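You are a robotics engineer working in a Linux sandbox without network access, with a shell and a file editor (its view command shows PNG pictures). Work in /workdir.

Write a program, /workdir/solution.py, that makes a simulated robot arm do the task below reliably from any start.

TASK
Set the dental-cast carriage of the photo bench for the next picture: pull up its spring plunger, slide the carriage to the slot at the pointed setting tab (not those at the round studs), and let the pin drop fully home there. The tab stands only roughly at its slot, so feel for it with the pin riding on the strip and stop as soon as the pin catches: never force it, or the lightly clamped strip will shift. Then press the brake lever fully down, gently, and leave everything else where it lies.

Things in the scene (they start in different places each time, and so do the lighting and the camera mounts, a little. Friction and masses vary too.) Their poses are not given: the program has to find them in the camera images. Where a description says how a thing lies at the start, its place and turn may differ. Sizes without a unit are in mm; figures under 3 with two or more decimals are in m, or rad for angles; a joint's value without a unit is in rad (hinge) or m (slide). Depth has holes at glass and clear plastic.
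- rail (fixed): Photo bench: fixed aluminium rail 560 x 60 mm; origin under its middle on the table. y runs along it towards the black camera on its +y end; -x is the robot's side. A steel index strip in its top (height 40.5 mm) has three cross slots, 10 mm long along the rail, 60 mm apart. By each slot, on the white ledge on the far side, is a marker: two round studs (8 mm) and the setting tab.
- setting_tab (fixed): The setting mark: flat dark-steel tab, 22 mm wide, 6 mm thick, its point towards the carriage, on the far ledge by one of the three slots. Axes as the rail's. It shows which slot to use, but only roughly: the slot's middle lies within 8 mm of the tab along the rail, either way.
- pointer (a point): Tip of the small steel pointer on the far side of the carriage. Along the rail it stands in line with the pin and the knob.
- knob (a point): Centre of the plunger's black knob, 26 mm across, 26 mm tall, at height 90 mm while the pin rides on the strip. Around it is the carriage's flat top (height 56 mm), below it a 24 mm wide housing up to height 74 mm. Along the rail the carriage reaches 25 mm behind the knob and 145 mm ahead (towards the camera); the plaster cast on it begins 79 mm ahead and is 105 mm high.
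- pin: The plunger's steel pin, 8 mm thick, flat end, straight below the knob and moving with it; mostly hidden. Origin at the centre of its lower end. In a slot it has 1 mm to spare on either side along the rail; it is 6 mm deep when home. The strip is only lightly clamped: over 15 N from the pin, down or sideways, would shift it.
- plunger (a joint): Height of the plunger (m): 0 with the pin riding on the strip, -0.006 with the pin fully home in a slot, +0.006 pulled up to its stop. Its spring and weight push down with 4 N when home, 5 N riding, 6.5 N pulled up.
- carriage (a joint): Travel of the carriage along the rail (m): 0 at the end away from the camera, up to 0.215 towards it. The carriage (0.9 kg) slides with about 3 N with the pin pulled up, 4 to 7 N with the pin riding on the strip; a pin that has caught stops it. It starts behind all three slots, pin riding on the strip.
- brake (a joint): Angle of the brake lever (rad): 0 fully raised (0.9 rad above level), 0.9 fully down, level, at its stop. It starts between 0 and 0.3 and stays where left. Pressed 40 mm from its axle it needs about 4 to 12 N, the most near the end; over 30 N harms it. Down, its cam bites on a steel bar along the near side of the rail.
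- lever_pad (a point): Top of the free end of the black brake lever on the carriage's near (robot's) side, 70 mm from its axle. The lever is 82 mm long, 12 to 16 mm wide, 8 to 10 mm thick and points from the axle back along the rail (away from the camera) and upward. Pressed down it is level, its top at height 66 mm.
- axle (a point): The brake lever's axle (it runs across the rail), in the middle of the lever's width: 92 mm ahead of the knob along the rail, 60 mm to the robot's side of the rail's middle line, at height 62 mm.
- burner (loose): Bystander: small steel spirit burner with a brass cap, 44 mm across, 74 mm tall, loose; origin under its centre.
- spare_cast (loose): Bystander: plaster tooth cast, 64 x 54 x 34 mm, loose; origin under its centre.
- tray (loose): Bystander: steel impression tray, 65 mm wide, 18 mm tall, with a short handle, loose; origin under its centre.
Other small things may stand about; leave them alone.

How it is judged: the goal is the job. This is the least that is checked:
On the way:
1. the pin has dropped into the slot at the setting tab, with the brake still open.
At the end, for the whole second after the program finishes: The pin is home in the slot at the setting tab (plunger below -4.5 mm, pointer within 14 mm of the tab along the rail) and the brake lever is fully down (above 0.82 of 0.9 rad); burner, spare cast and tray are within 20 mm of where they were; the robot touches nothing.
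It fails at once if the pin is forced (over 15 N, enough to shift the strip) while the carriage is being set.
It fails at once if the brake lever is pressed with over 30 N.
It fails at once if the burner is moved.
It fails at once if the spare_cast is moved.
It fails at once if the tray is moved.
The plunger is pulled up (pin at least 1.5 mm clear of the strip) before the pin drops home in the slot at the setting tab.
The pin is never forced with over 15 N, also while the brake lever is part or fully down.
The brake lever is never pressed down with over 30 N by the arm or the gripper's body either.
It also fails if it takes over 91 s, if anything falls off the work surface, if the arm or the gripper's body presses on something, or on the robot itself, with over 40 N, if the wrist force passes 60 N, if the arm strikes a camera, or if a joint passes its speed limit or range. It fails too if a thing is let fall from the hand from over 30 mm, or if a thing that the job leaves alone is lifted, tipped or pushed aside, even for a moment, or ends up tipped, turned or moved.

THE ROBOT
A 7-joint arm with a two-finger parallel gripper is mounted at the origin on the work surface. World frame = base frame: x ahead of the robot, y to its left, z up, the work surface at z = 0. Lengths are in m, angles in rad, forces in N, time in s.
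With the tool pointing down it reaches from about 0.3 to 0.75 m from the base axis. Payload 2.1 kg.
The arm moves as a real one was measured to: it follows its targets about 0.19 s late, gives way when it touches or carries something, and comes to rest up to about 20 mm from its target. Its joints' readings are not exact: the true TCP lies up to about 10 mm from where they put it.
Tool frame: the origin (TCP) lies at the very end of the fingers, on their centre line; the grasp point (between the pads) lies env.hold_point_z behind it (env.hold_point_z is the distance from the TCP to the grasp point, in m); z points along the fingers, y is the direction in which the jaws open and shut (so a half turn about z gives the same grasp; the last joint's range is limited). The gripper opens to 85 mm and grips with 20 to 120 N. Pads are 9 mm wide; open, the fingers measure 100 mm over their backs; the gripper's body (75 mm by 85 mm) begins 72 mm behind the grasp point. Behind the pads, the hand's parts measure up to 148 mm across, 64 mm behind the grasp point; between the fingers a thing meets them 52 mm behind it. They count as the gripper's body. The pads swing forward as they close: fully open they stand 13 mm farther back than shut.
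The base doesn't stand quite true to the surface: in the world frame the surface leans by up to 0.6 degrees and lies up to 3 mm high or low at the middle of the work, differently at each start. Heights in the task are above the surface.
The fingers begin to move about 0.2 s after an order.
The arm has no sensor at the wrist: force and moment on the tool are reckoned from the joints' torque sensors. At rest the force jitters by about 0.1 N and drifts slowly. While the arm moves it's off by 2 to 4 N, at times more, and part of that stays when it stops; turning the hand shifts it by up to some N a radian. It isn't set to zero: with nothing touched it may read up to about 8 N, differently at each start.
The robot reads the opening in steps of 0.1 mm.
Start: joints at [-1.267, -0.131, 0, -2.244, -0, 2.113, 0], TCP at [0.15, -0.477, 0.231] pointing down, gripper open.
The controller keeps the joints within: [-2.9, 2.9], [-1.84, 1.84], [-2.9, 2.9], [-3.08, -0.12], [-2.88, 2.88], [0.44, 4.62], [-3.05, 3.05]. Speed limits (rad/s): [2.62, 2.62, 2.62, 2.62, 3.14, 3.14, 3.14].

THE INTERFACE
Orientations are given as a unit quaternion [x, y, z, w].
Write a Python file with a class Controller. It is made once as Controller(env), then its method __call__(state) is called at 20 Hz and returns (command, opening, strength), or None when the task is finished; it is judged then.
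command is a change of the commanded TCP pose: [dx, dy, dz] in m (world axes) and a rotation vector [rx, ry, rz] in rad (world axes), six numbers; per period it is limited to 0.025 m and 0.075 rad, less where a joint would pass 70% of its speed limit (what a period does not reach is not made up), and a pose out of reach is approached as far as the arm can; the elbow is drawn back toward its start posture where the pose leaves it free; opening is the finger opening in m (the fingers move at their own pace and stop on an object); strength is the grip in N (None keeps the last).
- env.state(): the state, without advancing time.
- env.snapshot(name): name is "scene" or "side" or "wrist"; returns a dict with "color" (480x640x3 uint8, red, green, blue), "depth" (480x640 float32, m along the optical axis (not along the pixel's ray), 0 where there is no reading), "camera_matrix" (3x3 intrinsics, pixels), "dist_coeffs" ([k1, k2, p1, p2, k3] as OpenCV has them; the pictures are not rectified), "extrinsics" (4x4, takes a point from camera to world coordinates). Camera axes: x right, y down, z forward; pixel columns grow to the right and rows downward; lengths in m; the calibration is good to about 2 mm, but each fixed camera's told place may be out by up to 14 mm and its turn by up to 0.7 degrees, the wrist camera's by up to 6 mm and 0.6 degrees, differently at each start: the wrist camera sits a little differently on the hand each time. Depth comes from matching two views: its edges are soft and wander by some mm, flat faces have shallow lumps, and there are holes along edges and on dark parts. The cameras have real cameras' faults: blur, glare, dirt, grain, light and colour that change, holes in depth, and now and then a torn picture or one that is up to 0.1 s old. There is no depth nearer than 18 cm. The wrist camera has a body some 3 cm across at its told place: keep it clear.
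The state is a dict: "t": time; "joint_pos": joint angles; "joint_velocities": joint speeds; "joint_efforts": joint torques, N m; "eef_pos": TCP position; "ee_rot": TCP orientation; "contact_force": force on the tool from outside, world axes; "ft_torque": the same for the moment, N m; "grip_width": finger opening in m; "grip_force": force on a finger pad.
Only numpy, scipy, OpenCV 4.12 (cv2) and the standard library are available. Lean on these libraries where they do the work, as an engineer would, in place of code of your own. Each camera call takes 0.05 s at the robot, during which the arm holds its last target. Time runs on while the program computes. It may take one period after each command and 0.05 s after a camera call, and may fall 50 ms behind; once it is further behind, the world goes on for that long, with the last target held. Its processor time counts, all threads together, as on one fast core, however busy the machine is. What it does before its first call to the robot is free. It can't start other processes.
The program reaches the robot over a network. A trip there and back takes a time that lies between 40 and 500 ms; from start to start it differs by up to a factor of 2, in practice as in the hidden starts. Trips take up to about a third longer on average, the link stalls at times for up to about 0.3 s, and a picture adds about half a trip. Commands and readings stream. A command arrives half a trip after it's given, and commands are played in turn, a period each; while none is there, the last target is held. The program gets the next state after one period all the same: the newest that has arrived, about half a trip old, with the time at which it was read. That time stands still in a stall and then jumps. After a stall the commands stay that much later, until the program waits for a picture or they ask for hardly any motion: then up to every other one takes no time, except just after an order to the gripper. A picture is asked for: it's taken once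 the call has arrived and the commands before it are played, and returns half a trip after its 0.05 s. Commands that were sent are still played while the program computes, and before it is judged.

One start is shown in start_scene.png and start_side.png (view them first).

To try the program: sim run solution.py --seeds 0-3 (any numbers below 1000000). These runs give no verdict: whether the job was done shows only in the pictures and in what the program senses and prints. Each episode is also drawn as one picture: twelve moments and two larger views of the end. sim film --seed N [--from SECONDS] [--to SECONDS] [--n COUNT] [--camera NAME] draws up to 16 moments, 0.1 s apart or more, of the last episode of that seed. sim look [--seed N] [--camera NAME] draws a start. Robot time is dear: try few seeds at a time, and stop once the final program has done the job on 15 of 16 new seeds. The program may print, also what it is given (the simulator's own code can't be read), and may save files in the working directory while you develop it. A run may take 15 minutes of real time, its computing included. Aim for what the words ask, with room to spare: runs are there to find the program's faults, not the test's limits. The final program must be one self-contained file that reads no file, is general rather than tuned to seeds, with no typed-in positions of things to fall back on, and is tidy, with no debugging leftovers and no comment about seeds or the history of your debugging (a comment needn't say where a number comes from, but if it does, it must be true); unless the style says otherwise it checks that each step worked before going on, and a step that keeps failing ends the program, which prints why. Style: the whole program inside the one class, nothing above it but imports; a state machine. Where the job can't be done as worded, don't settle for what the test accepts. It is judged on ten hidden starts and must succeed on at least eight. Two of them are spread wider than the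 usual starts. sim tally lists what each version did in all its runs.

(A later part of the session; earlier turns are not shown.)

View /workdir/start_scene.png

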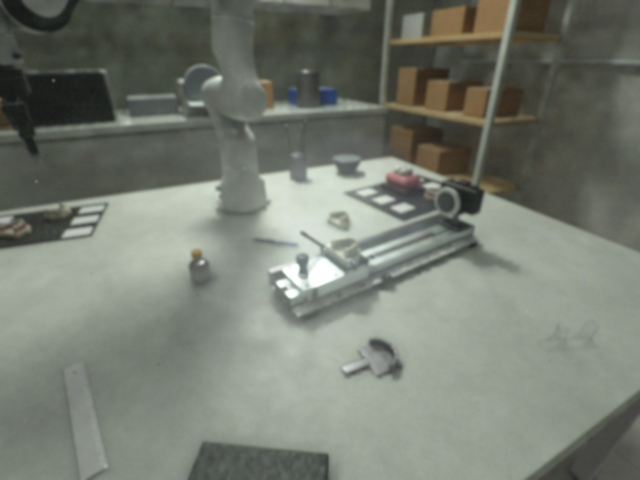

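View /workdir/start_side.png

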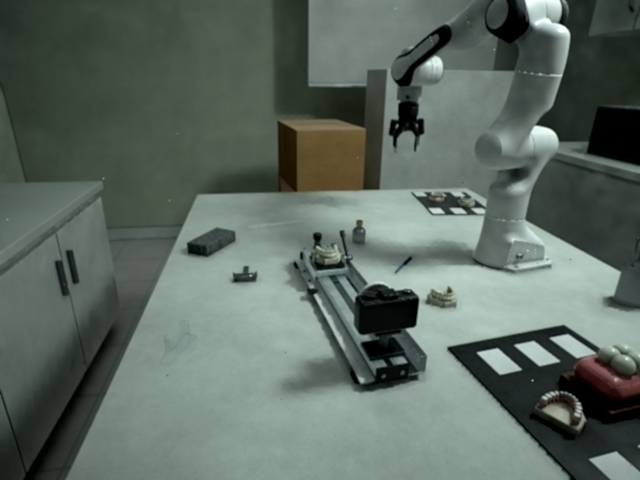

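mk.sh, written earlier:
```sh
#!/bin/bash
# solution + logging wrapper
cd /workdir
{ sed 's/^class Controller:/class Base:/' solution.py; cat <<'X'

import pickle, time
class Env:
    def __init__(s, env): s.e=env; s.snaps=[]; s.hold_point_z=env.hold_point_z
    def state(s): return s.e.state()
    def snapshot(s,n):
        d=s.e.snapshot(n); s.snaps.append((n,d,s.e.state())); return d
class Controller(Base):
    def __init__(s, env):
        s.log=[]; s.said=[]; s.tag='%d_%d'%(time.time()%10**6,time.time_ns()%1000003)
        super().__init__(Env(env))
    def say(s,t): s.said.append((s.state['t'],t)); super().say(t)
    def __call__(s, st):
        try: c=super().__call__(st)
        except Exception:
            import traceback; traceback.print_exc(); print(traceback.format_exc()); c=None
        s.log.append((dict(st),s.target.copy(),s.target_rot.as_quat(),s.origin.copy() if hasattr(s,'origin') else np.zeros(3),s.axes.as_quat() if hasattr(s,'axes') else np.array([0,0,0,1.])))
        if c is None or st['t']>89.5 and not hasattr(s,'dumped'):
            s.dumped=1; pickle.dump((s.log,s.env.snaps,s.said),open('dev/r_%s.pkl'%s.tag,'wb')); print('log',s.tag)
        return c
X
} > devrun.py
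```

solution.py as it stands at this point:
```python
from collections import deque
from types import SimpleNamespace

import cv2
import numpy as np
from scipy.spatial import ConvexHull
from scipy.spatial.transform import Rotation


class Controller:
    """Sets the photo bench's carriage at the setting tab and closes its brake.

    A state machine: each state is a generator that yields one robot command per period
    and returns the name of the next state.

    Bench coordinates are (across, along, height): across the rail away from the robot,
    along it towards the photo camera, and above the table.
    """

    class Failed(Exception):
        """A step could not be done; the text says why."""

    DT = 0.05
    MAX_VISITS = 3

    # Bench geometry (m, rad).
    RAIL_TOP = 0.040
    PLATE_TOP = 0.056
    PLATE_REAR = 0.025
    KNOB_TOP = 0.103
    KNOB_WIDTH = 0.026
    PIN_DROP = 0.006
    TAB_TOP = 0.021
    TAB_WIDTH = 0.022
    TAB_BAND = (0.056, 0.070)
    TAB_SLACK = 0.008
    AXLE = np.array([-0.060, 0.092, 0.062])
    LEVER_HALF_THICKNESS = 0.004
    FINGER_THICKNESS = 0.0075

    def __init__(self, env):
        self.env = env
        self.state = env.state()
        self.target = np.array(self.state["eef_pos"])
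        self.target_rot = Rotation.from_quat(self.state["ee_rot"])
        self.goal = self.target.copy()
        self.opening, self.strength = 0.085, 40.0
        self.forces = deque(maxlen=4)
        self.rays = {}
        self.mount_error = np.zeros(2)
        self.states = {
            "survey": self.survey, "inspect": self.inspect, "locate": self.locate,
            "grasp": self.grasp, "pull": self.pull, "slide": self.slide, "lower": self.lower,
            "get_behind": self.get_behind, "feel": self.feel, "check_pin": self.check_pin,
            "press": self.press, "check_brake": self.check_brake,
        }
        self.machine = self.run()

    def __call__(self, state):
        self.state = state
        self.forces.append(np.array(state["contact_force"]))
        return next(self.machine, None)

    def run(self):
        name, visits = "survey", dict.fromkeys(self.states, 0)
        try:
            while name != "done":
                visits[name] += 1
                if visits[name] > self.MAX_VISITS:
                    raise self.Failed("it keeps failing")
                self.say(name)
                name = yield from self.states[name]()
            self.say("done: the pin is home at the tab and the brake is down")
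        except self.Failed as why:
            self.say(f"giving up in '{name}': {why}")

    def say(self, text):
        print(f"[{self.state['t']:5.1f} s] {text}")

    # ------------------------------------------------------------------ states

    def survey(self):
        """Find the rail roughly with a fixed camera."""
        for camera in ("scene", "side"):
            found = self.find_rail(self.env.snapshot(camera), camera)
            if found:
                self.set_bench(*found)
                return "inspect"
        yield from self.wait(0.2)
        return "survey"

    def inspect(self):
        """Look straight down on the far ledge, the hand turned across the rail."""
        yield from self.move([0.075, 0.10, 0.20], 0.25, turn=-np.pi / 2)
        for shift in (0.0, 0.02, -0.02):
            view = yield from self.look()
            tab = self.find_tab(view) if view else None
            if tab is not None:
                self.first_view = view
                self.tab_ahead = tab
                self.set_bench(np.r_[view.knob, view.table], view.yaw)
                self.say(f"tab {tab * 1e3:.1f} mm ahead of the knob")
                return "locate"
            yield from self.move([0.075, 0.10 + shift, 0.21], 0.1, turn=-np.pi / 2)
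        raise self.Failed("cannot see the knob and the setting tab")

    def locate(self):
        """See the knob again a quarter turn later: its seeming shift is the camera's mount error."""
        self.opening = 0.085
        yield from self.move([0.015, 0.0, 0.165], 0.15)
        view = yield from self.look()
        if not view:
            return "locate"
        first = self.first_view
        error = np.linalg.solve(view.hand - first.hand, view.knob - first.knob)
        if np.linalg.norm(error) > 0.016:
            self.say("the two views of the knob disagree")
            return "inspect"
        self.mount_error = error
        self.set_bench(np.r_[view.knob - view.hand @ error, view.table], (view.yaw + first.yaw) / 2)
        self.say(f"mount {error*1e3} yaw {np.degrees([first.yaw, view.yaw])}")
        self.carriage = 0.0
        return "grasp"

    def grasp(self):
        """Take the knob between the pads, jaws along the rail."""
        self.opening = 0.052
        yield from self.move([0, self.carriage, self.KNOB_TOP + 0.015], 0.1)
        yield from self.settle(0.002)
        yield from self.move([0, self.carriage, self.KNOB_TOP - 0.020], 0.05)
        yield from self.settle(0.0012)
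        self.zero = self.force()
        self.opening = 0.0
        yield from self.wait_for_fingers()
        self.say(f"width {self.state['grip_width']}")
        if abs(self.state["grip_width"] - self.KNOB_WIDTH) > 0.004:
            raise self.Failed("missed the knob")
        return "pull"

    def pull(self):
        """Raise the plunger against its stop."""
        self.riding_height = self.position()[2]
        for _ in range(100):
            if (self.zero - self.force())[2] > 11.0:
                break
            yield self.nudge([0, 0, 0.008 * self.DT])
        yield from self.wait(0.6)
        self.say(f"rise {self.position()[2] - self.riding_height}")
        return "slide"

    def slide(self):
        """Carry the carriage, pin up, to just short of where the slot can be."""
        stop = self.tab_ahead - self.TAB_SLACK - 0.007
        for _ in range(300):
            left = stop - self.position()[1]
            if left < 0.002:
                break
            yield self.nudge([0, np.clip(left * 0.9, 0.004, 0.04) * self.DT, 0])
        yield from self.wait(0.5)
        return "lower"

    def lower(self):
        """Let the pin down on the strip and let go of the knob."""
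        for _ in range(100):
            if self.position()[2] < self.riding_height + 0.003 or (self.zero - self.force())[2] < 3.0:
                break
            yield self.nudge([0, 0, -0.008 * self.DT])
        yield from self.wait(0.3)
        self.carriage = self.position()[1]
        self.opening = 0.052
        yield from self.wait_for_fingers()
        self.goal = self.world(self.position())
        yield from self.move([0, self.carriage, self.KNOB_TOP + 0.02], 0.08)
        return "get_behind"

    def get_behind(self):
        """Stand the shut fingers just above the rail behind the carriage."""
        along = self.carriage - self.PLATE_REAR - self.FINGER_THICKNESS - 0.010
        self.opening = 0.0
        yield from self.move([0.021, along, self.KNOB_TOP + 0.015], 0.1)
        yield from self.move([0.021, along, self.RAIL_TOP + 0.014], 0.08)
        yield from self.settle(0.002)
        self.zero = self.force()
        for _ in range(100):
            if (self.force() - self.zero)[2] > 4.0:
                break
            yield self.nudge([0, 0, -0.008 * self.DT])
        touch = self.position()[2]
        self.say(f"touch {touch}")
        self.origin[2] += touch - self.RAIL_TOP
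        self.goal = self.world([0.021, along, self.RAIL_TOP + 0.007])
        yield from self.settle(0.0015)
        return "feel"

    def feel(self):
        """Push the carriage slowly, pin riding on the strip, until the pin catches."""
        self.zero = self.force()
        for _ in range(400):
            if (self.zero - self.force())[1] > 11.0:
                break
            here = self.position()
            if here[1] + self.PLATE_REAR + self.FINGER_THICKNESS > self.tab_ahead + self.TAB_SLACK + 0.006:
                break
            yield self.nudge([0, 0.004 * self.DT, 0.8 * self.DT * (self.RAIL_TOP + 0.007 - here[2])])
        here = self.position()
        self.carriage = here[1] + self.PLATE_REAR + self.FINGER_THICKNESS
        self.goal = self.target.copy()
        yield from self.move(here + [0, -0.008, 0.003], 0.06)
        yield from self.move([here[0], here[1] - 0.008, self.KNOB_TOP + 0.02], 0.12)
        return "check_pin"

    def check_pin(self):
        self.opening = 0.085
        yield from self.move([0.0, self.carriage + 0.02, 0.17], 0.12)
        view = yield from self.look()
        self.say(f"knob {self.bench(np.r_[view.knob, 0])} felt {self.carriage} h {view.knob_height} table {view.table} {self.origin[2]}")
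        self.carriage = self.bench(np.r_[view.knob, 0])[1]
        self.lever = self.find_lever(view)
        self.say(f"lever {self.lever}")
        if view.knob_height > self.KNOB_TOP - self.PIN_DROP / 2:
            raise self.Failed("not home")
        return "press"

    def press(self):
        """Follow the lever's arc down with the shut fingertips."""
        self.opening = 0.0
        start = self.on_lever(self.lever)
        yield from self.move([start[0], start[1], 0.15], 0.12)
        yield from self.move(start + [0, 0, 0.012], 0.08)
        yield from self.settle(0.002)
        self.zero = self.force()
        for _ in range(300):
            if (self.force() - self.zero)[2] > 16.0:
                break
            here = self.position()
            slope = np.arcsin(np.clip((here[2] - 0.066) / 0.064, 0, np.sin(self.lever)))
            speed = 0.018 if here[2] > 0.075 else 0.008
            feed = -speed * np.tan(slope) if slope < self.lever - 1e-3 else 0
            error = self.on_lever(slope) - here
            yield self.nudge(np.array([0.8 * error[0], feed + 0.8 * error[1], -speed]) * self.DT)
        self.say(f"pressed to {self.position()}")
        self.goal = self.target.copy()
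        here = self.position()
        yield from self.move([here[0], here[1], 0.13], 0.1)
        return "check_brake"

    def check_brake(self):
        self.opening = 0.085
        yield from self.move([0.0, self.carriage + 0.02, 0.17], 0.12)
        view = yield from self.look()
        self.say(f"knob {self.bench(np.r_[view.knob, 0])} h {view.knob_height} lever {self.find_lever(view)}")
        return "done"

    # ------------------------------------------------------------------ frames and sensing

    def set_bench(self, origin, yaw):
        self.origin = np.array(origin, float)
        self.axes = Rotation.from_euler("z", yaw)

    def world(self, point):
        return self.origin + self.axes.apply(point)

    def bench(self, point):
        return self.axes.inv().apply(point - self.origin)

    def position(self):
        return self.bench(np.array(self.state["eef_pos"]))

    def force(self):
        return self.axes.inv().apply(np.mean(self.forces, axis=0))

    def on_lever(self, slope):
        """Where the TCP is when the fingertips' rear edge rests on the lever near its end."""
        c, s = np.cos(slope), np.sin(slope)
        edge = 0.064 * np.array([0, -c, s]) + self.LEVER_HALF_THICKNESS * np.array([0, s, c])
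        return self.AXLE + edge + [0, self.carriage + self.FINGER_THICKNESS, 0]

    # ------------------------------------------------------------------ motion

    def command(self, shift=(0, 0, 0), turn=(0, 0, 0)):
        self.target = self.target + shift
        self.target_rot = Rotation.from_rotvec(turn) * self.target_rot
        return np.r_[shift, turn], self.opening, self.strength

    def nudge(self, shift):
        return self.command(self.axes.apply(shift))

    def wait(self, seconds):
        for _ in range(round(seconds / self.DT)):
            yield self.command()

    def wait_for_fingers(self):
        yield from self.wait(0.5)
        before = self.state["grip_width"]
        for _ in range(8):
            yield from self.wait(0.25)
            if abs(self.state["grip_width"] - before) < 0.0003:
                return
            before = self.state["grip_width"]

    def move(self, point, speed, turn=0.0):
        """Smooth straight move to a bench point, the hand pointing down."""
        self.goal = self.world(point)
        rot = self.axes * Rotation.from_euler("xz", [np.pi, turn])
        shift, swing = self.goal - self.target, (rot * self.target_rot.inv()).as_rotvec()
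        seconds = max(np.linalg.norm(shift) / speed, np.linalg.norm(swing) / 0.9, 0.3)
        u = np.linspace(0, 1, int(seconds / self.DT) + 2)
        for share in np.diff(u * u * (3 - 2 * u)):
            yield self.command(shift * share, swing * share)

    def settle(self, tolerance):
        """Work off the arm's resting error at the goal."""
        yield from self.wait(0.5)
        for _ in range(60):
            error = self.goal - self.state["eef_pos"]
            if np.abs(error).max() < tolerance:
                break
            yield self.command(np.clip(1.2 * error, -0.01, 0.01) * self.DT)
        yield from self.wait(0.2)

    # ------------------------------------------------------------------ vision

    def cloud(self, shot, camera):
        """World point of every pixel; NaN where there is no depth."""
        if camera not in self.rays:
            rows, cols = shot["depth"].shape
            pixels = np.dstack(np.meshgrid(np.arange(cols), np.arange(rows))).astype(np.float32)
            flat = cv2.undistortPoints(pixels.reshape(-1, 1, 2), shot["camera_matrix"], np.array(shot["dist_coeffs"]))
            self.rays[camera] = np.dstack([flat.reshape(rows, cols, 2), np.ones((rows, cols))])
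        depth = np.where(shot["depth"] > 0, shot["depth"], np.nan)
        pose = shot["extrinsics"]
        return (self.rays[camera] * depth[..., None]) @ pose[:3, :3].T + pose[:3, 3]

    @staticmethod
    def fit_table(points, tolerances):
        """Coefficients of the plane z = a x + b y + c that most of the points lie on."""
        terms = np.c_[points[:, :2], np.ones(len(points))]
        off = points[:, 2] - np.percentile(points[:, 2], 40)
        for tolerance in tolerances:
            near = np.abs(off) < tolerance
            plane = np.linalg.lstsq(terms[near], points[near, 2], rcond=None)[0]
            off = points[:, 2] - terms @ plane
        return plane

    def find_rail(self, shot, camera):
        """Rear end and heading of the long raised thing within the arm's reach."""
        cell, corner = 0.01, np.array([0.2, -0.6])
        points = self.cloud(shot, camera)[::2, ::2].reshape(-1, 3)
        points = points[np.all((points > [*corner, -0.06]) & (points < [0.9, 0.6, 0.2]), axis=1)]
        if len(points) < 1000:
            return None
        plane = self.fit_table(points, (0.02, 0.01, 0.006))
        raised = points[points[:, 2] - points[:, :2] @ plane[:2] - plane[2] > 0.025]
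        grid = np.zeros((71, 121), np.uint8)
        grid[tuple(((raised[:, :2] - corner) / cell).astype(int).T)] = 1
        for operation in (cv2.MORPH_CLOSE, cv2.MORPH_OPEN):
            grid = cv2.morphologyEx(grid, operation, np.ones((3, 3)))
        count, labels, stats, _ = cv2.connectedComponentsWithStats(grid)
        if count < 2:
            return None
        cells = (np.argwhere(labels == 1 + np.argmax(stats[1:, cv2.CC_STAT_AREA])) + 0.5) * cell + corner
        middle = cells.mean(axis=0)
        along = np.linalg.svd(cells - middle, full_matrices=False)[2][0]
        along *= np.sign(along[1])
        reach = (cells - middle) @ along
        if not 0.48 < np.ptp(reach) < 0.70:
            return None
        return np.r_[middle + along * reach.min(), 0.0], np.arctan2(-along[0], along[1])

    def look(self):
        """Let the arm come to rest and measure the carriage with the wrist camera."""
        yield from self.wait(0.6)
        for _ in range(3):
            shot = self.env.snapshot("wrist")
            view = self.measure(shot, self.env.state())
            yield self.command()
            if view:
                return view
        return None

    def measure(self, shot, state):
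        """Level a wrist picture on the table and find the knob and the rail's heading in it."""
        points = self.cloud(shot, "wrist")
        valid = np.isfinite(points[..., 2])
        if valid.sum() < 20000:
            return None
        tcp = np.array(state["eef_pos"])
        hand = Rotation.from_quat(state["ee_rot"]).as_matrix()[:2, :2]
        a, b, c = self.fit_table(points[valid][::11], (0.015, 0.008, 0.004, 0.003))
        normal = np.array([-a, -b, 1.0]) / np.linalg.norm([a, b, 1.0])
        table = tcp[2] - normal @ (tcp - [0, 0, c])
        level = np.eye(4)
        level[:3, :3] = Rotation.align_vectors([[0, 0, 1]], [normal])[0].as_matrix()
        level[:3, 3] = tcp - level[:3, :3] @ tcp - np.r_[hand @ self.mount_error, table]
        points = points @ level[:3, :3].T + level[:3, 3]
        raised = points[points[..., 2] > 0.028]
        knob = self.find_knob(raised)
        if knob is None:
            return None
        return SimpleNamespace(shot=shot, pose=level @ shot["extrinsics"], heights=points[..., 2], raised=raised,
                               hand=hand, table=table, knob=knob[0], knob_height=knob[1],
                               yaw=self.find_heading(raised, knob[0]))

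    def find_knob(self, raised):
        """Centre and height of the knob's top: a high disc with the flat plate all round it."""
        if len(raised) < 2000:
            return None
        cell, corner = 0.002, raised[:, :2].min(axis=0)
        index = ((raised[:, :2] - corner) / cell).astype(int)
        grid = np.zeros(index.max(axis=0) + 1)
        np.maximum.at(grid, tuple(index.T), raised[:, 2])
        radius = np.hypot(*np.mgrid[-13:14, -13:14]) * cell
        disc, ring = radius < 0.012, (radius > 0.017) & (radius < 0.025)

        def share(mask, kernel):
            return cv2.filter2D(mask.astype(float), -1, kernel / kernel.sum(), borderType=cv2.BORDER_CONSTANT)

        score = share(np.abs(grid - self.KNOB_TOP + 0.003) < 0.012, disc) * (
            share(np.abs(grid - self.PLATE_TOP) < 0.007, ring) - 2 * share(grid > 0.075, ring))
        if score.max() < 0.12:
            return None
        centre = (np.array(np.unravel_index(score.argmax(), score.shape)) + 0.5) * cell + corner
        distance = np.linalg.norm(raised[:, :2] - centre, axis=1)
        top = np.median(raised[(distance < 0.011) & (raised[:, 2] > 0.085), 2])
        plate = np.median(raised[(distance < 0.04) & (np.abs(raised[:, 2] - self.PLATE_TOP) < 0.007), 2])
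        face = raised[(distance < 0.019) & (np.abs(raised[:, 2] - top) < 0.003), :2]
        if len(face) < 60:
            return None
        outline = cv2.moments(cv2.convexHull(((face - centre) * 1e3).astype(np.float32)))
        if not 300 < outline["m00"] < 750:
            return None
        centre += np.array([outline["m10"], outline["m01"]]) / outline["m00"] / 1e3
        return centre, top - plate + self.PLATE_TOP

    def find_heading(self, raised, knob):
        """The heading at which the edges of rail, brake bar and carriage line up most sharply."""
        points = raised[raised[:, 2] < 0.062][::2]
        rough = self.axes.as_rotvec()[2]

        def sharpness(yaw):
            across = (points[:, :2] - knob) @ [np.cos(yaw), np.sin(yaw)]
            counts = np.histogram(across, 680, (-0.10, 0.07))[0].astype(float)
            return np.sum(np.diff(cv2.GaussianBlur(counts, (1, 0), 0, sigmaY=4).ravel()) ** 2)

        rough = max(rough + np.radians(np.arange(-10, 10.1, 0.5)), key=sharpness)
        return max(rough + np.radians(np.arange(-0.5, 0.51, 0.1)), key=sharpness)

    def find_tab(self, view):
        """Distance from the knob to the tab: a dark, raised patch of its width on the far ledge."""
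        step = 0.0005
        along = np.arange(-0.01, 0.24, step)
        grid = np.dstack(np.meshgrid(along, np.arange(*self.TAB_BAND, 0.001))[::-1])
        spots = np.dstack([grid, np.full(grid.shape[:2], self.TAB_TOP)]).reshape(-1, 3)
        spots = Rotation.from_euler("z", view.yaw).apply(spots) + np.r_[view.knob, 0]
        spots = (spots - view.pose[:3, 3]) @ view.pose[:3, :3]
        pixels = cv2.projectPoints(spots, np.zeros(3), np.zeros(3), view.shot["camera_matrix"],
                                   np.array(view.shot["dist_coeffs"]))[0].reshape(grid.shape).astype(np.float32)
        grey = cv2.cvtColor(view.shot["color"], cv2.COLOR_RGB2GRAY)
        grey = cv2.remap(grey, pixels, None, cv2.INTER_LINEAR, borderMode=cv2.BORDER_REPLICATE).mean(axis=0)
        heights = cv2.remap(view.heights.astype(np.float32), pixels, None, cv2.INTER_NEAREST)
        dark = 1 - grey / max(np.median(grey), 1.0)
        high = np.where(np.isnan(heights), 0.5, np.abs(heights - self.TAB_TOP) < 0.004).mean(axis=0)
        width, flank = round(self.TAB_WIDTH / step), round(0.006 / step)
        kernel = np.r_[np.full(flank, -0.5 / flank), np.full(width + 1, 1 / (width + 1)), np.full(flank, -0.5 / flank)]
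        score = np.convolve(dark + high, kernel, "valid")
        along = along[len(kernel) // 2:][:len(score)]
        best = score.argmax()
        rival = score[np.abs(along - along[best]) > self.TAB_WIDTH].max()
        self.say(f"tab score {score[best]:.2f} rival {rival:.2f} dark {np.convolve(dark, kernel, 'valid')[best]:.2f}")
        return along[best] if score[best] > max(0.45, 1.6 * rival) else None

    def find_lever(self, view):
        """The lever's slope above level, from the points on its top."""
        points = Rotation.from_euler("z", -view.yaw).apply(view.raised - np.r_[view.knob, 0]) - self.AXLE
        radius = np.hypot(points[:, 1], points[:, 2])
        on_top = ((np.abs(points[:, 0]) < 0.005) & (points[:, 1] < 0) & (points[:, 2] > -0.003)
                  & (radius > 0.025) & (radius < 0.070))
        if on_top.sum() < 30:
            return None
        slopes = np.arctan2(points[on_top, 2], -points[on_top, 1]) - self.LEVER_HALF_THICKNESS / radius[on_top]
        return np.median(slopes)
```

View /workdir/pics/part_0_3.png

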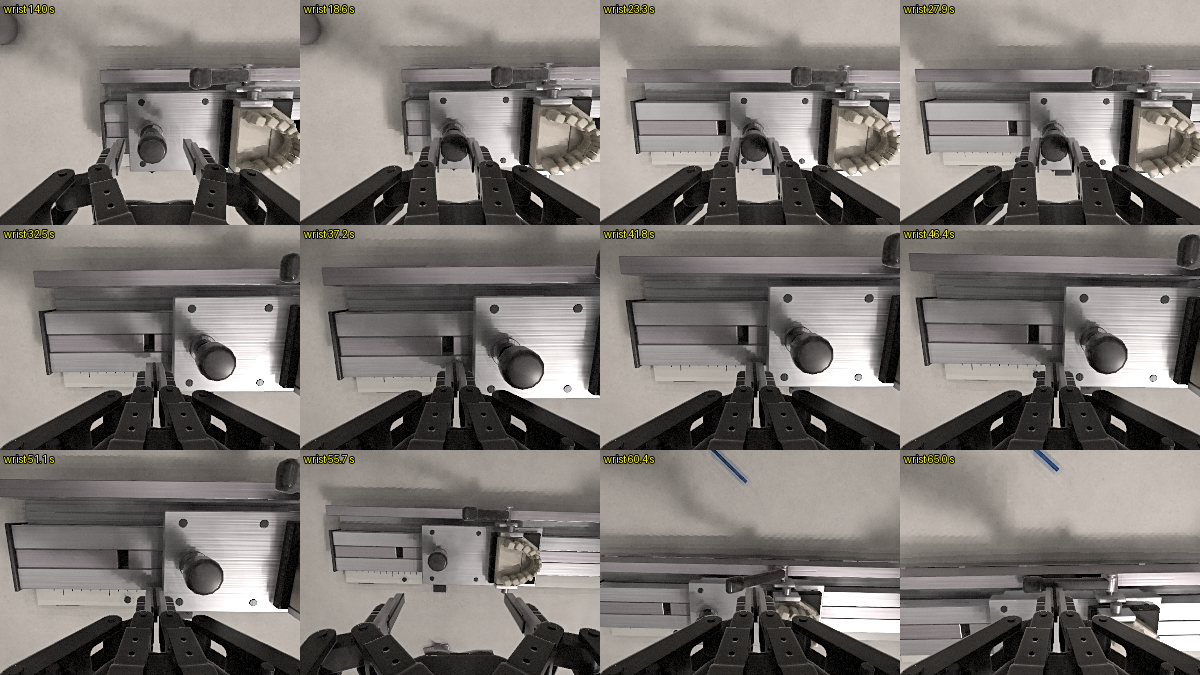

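```bash
cd /workdir; cat > dev/edit.py <<'EOF'
s=open('solution.py').read()
a=s.index('    DT = 0.05'); b=s.index('    # ------------------------------------------------------------------ vision')
new='''    DT = 0.05
    MAX_VISITS = 3
    DEADLINE = 89.0
    REACH = 0.72

    # Bench geometry (m).
    RAIL_TOP = 0.040
    PLATE_TOP = 0.056
    PLATE_REAR = 0.025
    KNOB_TOP = 0.103
    KNOB_WIDTH = 0.026
    PIN_DROP = 0.006
    TAB_TOP = 0.021
    TAB_WIDTH = 0.022
    TAB_BAND = (0.056, 0.070)
    TAB_SLACK = 0.008
    AXLE = np.array([-0.060, 0.092, 0.062])
    LEVER_HALF_THICKNESS = 0.004

    # How the hand works on it (m).
    FINGER_THICKNESS = 0.0075
    WIDE_OPEN = 0.085
    ROUND_KNOB = 0.052
    CLEAR_HEIGHT = 0.135
    RUN_UP = 0.009
    PUSH_ACROSS = 0.021
    PUSH_HEIGHT = 0.047
    PRESS_RADIUS = 0.064

    # Forces (N).
    GRIP = 40.0
    PULL = 12.0
    MAX_PUSH = 11.0
    PRESS = 12.0
    MAX_PRESS = 20.0

    def __init__(self, env):
        self.env = env
        self.state = env.state()
        self.target = np.array(self.state["eef_pos"])
        self.target_rot = Rotation.from_quat(self.state["ee_rot"])
        self.opening = self.WIDE_OPEN
        self.forces = deque(maxlen=4)
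        self.zero = np.zeros(3)
        self.rays = {}
        self.mount_error = np.zeros(2)
        self.origin, self.axes = np.zeros(3), Rotation.identity()
        self.carriage = 0.0
        self.states = {state.__name__: state for state in (
            self.survey, self.inspect, self.locate, self.grasp, self.pull, self.slide, self.lower,
            self.get_behind, self.feel, self.check_pin, self.press, self.check_brake)}
        self.machine = self.run()

    def __call__(self, state):
        self.state = state
        self.forces.append(np.array(state["contact_force"]))
        if state["t"] > self.DEADLINE:
            self.say("giving up: out of time")
            return None
        return next(self.machine, None)

    def run(self):
        name, visits = "survey", dict.fromkeys(self.states, 0)
        self.trouble = "no progress"
        try:
            while name != "done":
                visits[name] += 1
                if visits[name] > self.MAX_VISITS:
                    raise self.Failed(f"tried {self.MAX_VISITS} times; {self.trouble}")
                self.say(name)
                name = yield from self.states[name]()
            self.say("done: the pin is home at the tab and the brake is down")
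        except self.Failed as why:
            self.say(f"giving up in '{name}': {why}")

    def say(self, text):
        print(f"[{self.state['t']:5.1f} s] {text}")

    def retry(self, name, trouble):
        """Note what went wrong and name the state to go on from."""
        self.trouble = trouble
        self.say(trouble)
        return name

    # ------------------------------------------------------------------ states

    def survey(self):
        """Find the rail roughly with a fixed camera."""
        for camera in ("scene", "side"):
            found = self.find_rail(self.env.snapshot(camera), camera)
            if found:
                self.set_bench(*found)
                return "inspect"
        yield from self.wait(0.2)
        return self.retry("survey", "the fixed cameras show no rail")

    def inspect(self):
        """Find knob and tab from above the far ledge, the hand turned across the rail."""
        self.mount_error = np.zeros(2)
        view = yield from self.look([0.075, 0.10, 0.20], turn=-np.pi / 2, need="tab")
        self.first_view, self.tab = view, view.tab
        self.set_bench(np.r_[view.knob, view.table], view.yaw)
        self.say(f"the tab is {self.tab * 1e3:.0f} mm ahead of the knob")
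        return "locate"

    def locate(self):
        """See the knob again a quarter turn later: its seeming shift is the camera's mount error."""
        first = self.first_view
        view = yield from self.look([0.010, 0.0, 0.165])
        error = np.linalg.solve(view.hand - first.hand, view.knob - first.knob)
        if np.linalg.norm(error) > 0.016 or abs(view.yaw - first.yaw) > np.radians(2.5):
            return self.retry("inspect", "the two views of the carriage disagree")
        self.mount_error = error
        self.riding_knob = (view.knob_height + first.knob_height) / 2
        self.set_bench(np.r_[view.knob - view.hand @ error, view.table], (view.yaw + first.yaw) / 2)
        return "grasp"

    def grasp(self):
        """Take the knob, jaws along the rail, closing slowly so as not to jolt the pin."""
        self.opening = self.ROUND_KNOB
        yield from self.go([0, self.carriage, self.KNOB_TOP + 0.016], 0.1, [0.004, 0.004, 0.008])
        yield from self.go([0, self.carriage, self.KNOB_TOP - 0.020], 0.05, [0.002, 0.002, 0.003])
        self.tare()
        for self.opening in np.arange(self.KNOB_WIDTH + 0.010, 0.012, -0.02 * self.DT):
            yield self.command()
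        self.opening = 0.0
        yield from self.wait(0.5)
        if not self.holds_knob():
            yield from self.let_go()
            return self.retry("check_pin", "the fingers missed the knob")
        return "pull"

    def pull(self):
        """Raise the plunger against its stop."""
        self.grip_height, self.grip_target = self.position()[2], self.bench(self.target)[2]
        for _ in self.periods(6.0):
            if -self.load()[2] > self.PULL - 1.5:
                break
            yield self.drive([0, 0, max(self.pull_speed(), 0.006)])
        if not self.holds_knob() or self.position()[2] - self.grip_height < 0.004:
            yield from self.let_go()
            return self.retry("check_pin", "the plunger did not come up")
        return "slide"

    def slide(self):
        """Carry the carriage, pin up, to just short of where the slot can be."""
        stop = self.tab - self.TAB_SLACK - self.RUN_UP
        way = np.sign(stop - self.position()[1])
        speed = 0.0
        for _ in self.periods(12.0):
            left = way * (stop - self.position()[1])
            if left < 0.002:
                yield from self.wait(0.3)
                return "lower"
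            if not self.holds_knob() or abs(self.load()[1]) > self.MAX_PUSH:
                break
            speed = min(np.clip(0.8 * left, 0.005, 0.035), speed + 0.004)
            yield self.drive([0, way * speed, 0.6 * self.pull_speed()])
        yield from self.let_go()
        return self.retry("check_pin", "the carriage did not slide freely")

    def lower(self):
        """Let the pin down on the strip and let go of the knob."""
        here, target = self.position(), self.bench(self.target)
        yield from self.move([target[0], (here[1] + target[1]) / 2, self.grip_target + 0.004], 0.03)
        yield from self.wait(0.4)
        for _ in self.periods(2.0):
            if self.position()[2] < self.grip_height + 0.003 or -self.load()[2] < 2.0:
                break
            yield self.drive([0, 0, -0.008])
        self.carriage = self.position()[1]
        held = self.holds_knob()
        yield from self.let_go()
        if not held or self.carriage > self.tab - self.TAB_SLACK:
            return self.retry("check_pin", "the pin was not set down short of the slot")
        return "get_behind"

    def get_behind(self):
        """Stand the shut fingers behind the carriage; touching the rail there gives their true height."""
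        along = self.carriage - self.PLATE_REAR - self.FINGER_THICKNESS - 0.011
        self.opening = 0.0
        yield from self.move([self.PUSH_ACROSS, along, self.CLEAR_HEIGHT], 0.1)
        yield from self.go([self.PUSH_ACROSS, along, self.PLATE_TOP + 0.014], 0.08, [0.005, 0.004, 0.008])
        self.tare()
        for _ in self.periods(6.0):
            if self.load()[2] > 4.5:
                break
            yield self.drive([0, 0, -0.014])
        miss = self.position()[2] - self.RAIL_TOP
        if abs(miss) > 0.010:
            yield from self.rise()
            return self.retry("check_pin", "the fingers did not find the rail behind the carriage")
        self.origin[2] += miss
        yield from self.move(np.r_[self.bench(self.target)[:2], self.PUSH_HEIGHT + 0.005], 0.05)
        yield from self.wait(0.4)
        return "feel"

    def feel(self):
        """Push the carriage, plunger free and pin riding on the strip, until the pin stops it.

        The arm is soft, so a catch shows as the hand standing still while the push grows slowly.
        """
        start, track = self.carriage, deque()
        for _ in self.periods(15.0):
            here, push, now = self.position(), -self.load()[1], self.state["t"]
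            self.carriage = here[1] + self.PLATE_REAR + self.FINGER_THICKNESS
            track.append((now, self.carriage, push))
            while len(track) > 1 and now - track[1][0] >= 0.6:
                track.popleft()
            _, then, push_then = track[0]
            caught = then > start + 0.005 and self.carriage - then < 0.0007 and push > push_then + 0.7
            if caught or push > self.MAX_PUSH or self.carriage > self.tab + self.TAB_SLACK + 0.007:
                break
            speed = 0.012 if self.carriage < start - 0.002 else 0.006
            yield self.drive([0, speed, 0.8 * (self.PUSH_HEIGHT - here[2])])
        self.say(f"stopped {(self.carriage - self.tab) * 1e3:+.0f} mm from the tab, pushing with {push:.0f} N")
        yield from self.move(self.position() + [0, -0.010, 0.004], 0.08)
        yield from self.wait(0.2)
        yield from self.rise()
        return "check_pin"

    def check_pin(self):
        """See where the carriage stands and whether the knob has sunk, and go on accordingly."""
        view = yield from self.look_at_carriage()
        if self.pin_is_home(view):
            return "press"
        riding = view.knob_height > self.riding_knob - self.PIN_DROP / 3
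        short = -self.TAB_SLACK - 2 * self.RUN_UP < self.carriage - self.tab < -self.TAB_SLACK
        return self.retry("get_behind" if riding and short and self.was_pulled else "grasp",
                          "the pin is not home at the tab")

    def press(self):
        """Follow the lever's arc down with the shut fingertips until it rests on its stop."""
        self.opening = 0.0
        start = self.on_lever(self.lever)
        yield from self.move([start[0], start[1], 0.155], 0.12)
        yield from self.go(start + [0, 0, 0.014], 0.08, [0.002, 0.003, 0.006])
        self.tare()
        level = self.on_lever(0.0)[2]
        for _ in self.periods(12.0):
            here = self.position()
            if self.load()[2] > (self.PRESS if here[2] < level + 0.002 else self.MAX_PRESS):
                break
            slope = np.arcsin(np.clip((here[2] - level) / self.PRESS_RADIUS, 0, 1))
            speed = 0.018 if here[2] > level + 0.010 else 0.008
            swing = -speed * np.tan(slope) if slope < self.lever else 0.0
            error = self.on_lever(min(slope, self.lever)) - here
            if here[2] < level - 0.010:
                break
            yield self.drive([0.8 * error[0], swing + 0.8 * error[1], -speed])
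        yield from self.rise()
        return "check_brake"

    def check_brake(self):
        """See that the lever lies level and the pin is still home."""
        view = yield from self.look_at_carriage()
        if self.lever > 0.04:
            return self.retry("press", "the brake lever is not fully down")
        if not self.pin_is_home(view):
            raise self.Failed("the brake is down, but the pin no longer looks home")
        return "done"

    # ------------------------------------------------------------------ frames and sensing

    def set_bench(self, origin, yaw):
        self.origin, self.axes = np.array(origin, float), Rotation.from_euler("z", yaw)

    def world(self, point):
        return self.origin + self.axes.apply(point)

    def bench(self, point):
        return self.axes.inv().apply(point - self.origin)

    def position(self):
        return self.bench(np.array(self.state["eef_pos"]))

    def tare(self):
        self.zero = np.mean(self.forces, axis=0)

    def load(self):
        """Force on the hand since the last tare, in bench axes."""
        return self.axes.inv().apply(np.mean(self.forces, axis=0) - self.zero)

    def holds_knob(self):
        return abs(self.state["grip_width"] - self.KNOB_WIDTH) < 0.006

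    def pin_is_home(self, view):
        self.say(f"DBG drop {(self.riding_knob - view.knob_height)*1e3:.1f} off {(self.carriage - self.tab)*1e3:.1f} lever {self.lever:.3f} mount {self.mount_error*1e3}")
        return (self.riding_knob - view.knob_height > 0.7 * self.PIN_DROP
                and abs(self.carriage - self.tab) < 2 * self.TAB_SLACK)

    def on_lever(self, slope):
        """Where the TCP is when the fingertips' rear edge rests on the lever near its end."""
        c, s = np.cos(slope), np.sin(slope)
        edge = self.PRESS_RADIUS * np.array([0, -c, s]) + self.LEVER_HALF_THICKNESS * np.array([0, s, c])
        return self.AXLE + edge + [0, self.carriage + self.FINGER_THICKNESS, 0]

    # ------------------------------------------------------------------ motion

    def periods(self, seconds):
        return range(round(seconds / self.DT))

    def command(self, shift=(0, 0, 0), turn=(0, 0, 0)):
        self.target = self.target + shift
        self.target_rot = Rotation.from_rotvec(turn) * self.target_rot
        return np.r_[shift, turn], float(self.opening), self.GRIP

    def drive(self, velocity):
        """One period's command for a velocity in bench axes."""
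        return self.command(self.axes.apply(velocity) * self.DT)

    def pull_speed(self):
        """Upward speed that brings the pull on the knob to its set value."""
        return np.clip(0.002 * (self.PULL + self.load()[2]), -0.01, 0.022)

    def wait(self, seconds):
        for _ in self.periods(seconds):
            yield self.command()

    def move(self, point, speed, turn=0.0):
        """Move the target smoothly and straight to a bench point, the hand pointing down."""
        rot = self.axes * Rotation.from_euler("xz", [np.pi, turn])
        shift, swing = self.world(point) - self.target, (rot * self.target_rot.inv()).as_rotvec()
        seconds = max(np.linalg.norm(shift) / speed, np.linalg.norm(swing) / 0.9, 0.3)
        u = np.linspace(0, 1, int(seconds / self.DT) + 2)
        for share in np.diff(u * u * (3 - 2 * u)):
            yield self.command(shift * share, swing * share)

    def go(self, point, speed, tolerance):
        """Move to a bench point, then work off the arm's resting error."""
        yield from self.move(point, speed)
        yield from self.wait(0.6)
        for _ in self.periods(4.0):
            error = point - self.position()
            if np.all(np.abs(error) < tolerance):
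                return
            yield self.drive(np.clip(1.4 * error, -0.012, 0.012))
        if np.abs(error).max() > 0.010:
            raise self.Failed("the arm does not get to its goal")

    def rise(self):
        """Go straight up until the fingers are clear of knob, lever and cast."""
        yield from self.move(np.r_[self.position()[:2], self.CLEAR_HEIGHT], 0.1)
        for _ in self.periods(1.5):
            if self.position()[2] > self.KNOB_TOP + 0.012:
                return
            yield self.command()
        raise self.Failed("the hand does not come free")

    def let_go(self):
        """Slacken the arm, open the fingers from the knob and rise."""
        if np.linalg.norm(self.bench(self.target) - self.position()) > 0.015:
            yield from self.move(self.position() + [0, 0, 0.005], 0.05)
        self.opening = self.ROUND_KNOB
        for _ in self.periods(2.0):
            yield self.command()
            if self.state["grip_width"] > self.KNOB_WIDTH + 0.008:
                break
        else:
            raise self.Failed("the fingers do not open")
        yield from self.rise()

'''
s=s[:a]+new+s[b:]
a=s.index('    def look(self):'); b=s.index('    def measure(')
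s=s[:a]+'''    def look(self, point, turn=0.0, need="knob"):
        """Measure the carriage with the wrist camera, shifting the viewpoint until `need` shows."""
        self.opening = self.WIDE_OPEN
        for shift in ([0, 0, 0], [0, 0.02, 0.015], [-0.02, -0.025, 0.03], [0.015, -0.01, 0.05]):
            spot = self.world(np.add(point, shift))
            spot[:2] *= min(1.0, self.REACH / np.linalg.norm(spot[:2]))
            far = np.linalg.norm(spot - self.target) > 0.25
            yield from self.move(self.bench(spot), 0.25 if far else 0.12, turn)
            yield from self.wait(0.6)
            for _ in range(2):
                view = self.measure(self.env.snapshot("wrist"), self.env.state())
                yield self.command()
                if view and getattr(view, need) is not None:
                    return view
        raise self.Failed(f"the wrist camera does not show the {need}")

    def look_at_carriage(self):
        """Look again, and bring the carriage's place and the lever's slope up to date."""
        view = yield from self.look([0.0, self.carriage + 0.02, 0.17], need="lever")
        across, self.carriage, _ = self.bench(np.r_[view.knob, 0])
        self.origin = self.world([across, 0, 0])
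        self.lever = view.lever
        return view

'''+s[b:]
s=s.replace('''        return SimpleNamespace(shot=shot, pose=level @ shot["extrinsics"], heights=points[..., 2], raised=raised,
                               hand=hand, table=table, knob=knob[0], knob_height=knob[1],
                               yaw=self.find_heading(raised, knob[0]))
''','''        view = SimpleNamespace(shot=shot, pose=level @ shot["extrinsics"], heights=points[..., 2], raised=raised,
                               hand=hand, table=table, knob=knob[0], knob_height=knob[1],
                               yaw=self.find_heading(raised, knob[0]))
        view.tab, view.lever = self.find_tab(view), self.find_lever(view)
        return view
''').replace('find the knob and the rail\'s heading in it','find knob, heading, tab and lever in it')
s=s.replace('from scipy.spatial import ConvexHull\n','')
s=s.replace('self.say(f"tab score','self.say(f"DBG tab score')
s=s.replace('''        self.carriage = 0.0
        self.states''','''        self.carriage, self.was_pulled = 0.0, False
        self.states''')
s=s.replace('''            return self.retry("check_pin", "the plunger did not come up")
''','''            return self.retry("check_pin", "the plunger did not come up")
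        self.was_pulled = True
''')
open('solution.py','w').write(s)
EOF
python3 dev/edit.py; dev/mk.sh; sim run devrun.py --seeds 4-7
```

```text
seed 4: ran (49.79 s, 0.38 s of it while the program computed)
  peaks (forces smoothed over 0.04 s; joint_speed as a share of its limit): {'wrist_N': 17.58, 'joint_speed': 0.43}
  printed:
    [  0.0 s] survey
    [  0.0 s] inspect
    [  3.4 s] DBG tab score 1.13 rival 0.04 dark 0.41
    [  3.9 s] the tab is 158 mm ahead of the knob
    [  3.9 s] locate
    [  6.3 s] DBG tab score 1.00 rival 0.14 dark 0.49
    [  6.9 s] grasp
    [ 12.7 s] pull
    [ 14.7 s] slide
    [ 20.6 s] lower
    [ 23.1 s] get_behind
    [ 28.3 s] feel
    [ 34.1 s] stopped +1 mm from the tab, pushing with 5 N
    [ 35.8 s] check_pin
    [ 37.0 s] DBG tab score 0.32 rival 0.10 dark 0.21
    [ 37.7 s] DBG drop 5.8 off 1.8 lever 0.849 mount [-2.41082486  1.42973754]
    [ 37.7 s] press
    [ 46.6 s] check_brake
    [ 47.8 s] DBG tab score 0.54 rival 0.16 dark 0.35
    [ 48.3 s] DBG drop 6.1 off -0.8 lever -0.013 mount [-2.41082486  1.42973754]
    [ 48.3 s] done: the pin is home at the tab and the brake is down
    log 217088_593763
seed 5: ran (48.36 s, 0.27 s of it while the program computed)
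  peaks (forces smoothed over 0.04 s; joint_speed as a share of its limit): {'wrist_N': 16.71, 'joint_speed': 0.43}
  printed:
    [  0.0 s] survey
    [  0.0 s] inspect
    [  3.5 s] DBG tab score 1.17 rival 0.04 dark 0.42
    [  4.0 s] the tab is 52 mm ahead of the knob
    [  4.0 s] locate
    [  6.3 s] DBG tab score 0.78 rival 0.15 dark 0.49
    [  6.8 s] grasp
    [ 12.6 s] pull
    [ 14.6 s] slide
    [ 17.7 s] lower
    [ 20.4 s] get_behind
    [ 25.7 s] feel
    [ 31.9 s] stopped +1 mm from the tab, pushing with 7 N
    [ 33.5 s] check_pin
    [ 34.7 s] DBG tab score 0.26 rival 0.25 dark 0.25
    [ 35.2 s] DBG drop 5.8 off 1.7 lever 0.687 mount [-6.07887377  0.30879907]
    [ 35.2 s] press
    [ 45.2 s] check_brake
    [ 46.5 s] DBG tab score 0.43 rival 0.22 dark 0.23
    [ 46.9 s] DBG drop 5.7 off -1.0 lever -0.018 mount [-6.07887377  0.30879907]
    [ 46.9 s] done: the pin is home at the tab and the brake is down
    log 217088_36785
seed 6: ran (48.81 s, 0.25 s of it while the program computed)
  peaks (forces smoothed over 0.04 s; joint_speed as a share of its limit): {'wrist_N': 16.12, 'joint_speed': 0.45}
  printed:
    [  0.0 s] survey
    [  0.0 s] inspect
    [  3.3 s] DBG tab score 1.08 rival 0.10 dark 0.24
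    [  3.9 s] the tab is 62 mm ahead of the knob
    [  3.9 s] locate
    [  6.2 s] DBG tab score 1.06 rival 0.13 dark 0.42
    [  6.8 s] grasp
    [ 12.6 s] pull
    [ 14.5 s] slide
    [ 17.5 s] lower
    [ 20.3 s] get_behind
    [ 26.0 s] feel
    [ 32.5 s] stopped +4 mm from the tab, pushing with 6 N
    [ 34.2 s] check_pin
    [ 35.4 s] DBG tab score 0.15 rival 0.13 dark 0.04
    [ 35.8 s] DBG drop 6.0 off 5.2 lever 0.657 mount [-1.18655037 -0.18887316]
    [ 35.8 s] press
    [ 45.7 s] check_brake
    [ 46.9 s] DBG tab score 0.21 rival 0.19 dark 0.11
    [ 47.3 s] DBG drop 5.9 off 2.6 lever -0.006 mount [-1.18655037 -0.18887316]
    [ 47.3 s] done: the pin is home at the tab and the brake is down
    log 217088_998868
seed 7: ran (49.28 s, 0.17 s of it while the program computed)
  peaks (forces smoothed over 0.04 s; joint_speed as a share of its limit): {'wrist_N': 17.09, 'joint_speed': 0.44}
  printed:
    [  0.0 s] survey
    [  0.0 s] inspect
    [  3.5 s] DBG tab score 1.32 rival 0.02 dark 0.49
    [  4.2 s] the tab is 107 mm ahead of the knob
    [  4.2 s] locate
    [  6.5 s] DBG tab score 0.24 rival 0.07 dark 0.15
    [  7.1 s] grasp
    [ 12.2 s] pull
    [ 14.0 s] slide
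    [ 18.2 s] lower
    [ 21.1 s] get_behind
    [ 27.2 s] feel
    [ 34.0 s] stopped +10 mm from the tab, pushing with 5 N
    [ 35.6 s] check_pin
    [ 36.8 s] DBG tab score 0.20 rival 0.13 dark 0.09
    [ 37.4 s] DBG drop 5.9 off 10.7 lever 0.596 mount [-1.15096491  3.12003584]
    [ 37.4 s] press
    [ 46.0 s] check_brake
    [ 47.1 s] DBG tab score 0.41 rival 0.15 dark 0.28
    [ 47.7 s] DBG drop 5.8 off 8.2 lever -0.016 mount [-1.15096491  3.12003584]
    [ 47.7 s] done: the pin is home at the tab and the brake is down
    log 217088_777949
seed 4 drawn, picture: /workdir/pics/film_12_4.png
seed 5 drawn, picture: /workdir/pics/film_12_5.png
seed 6 drawn, picture: /workdir/pics/film_12_6.png
seed 7 drawn, picture: /workdir/pics/film_12_7.png
4 run
```

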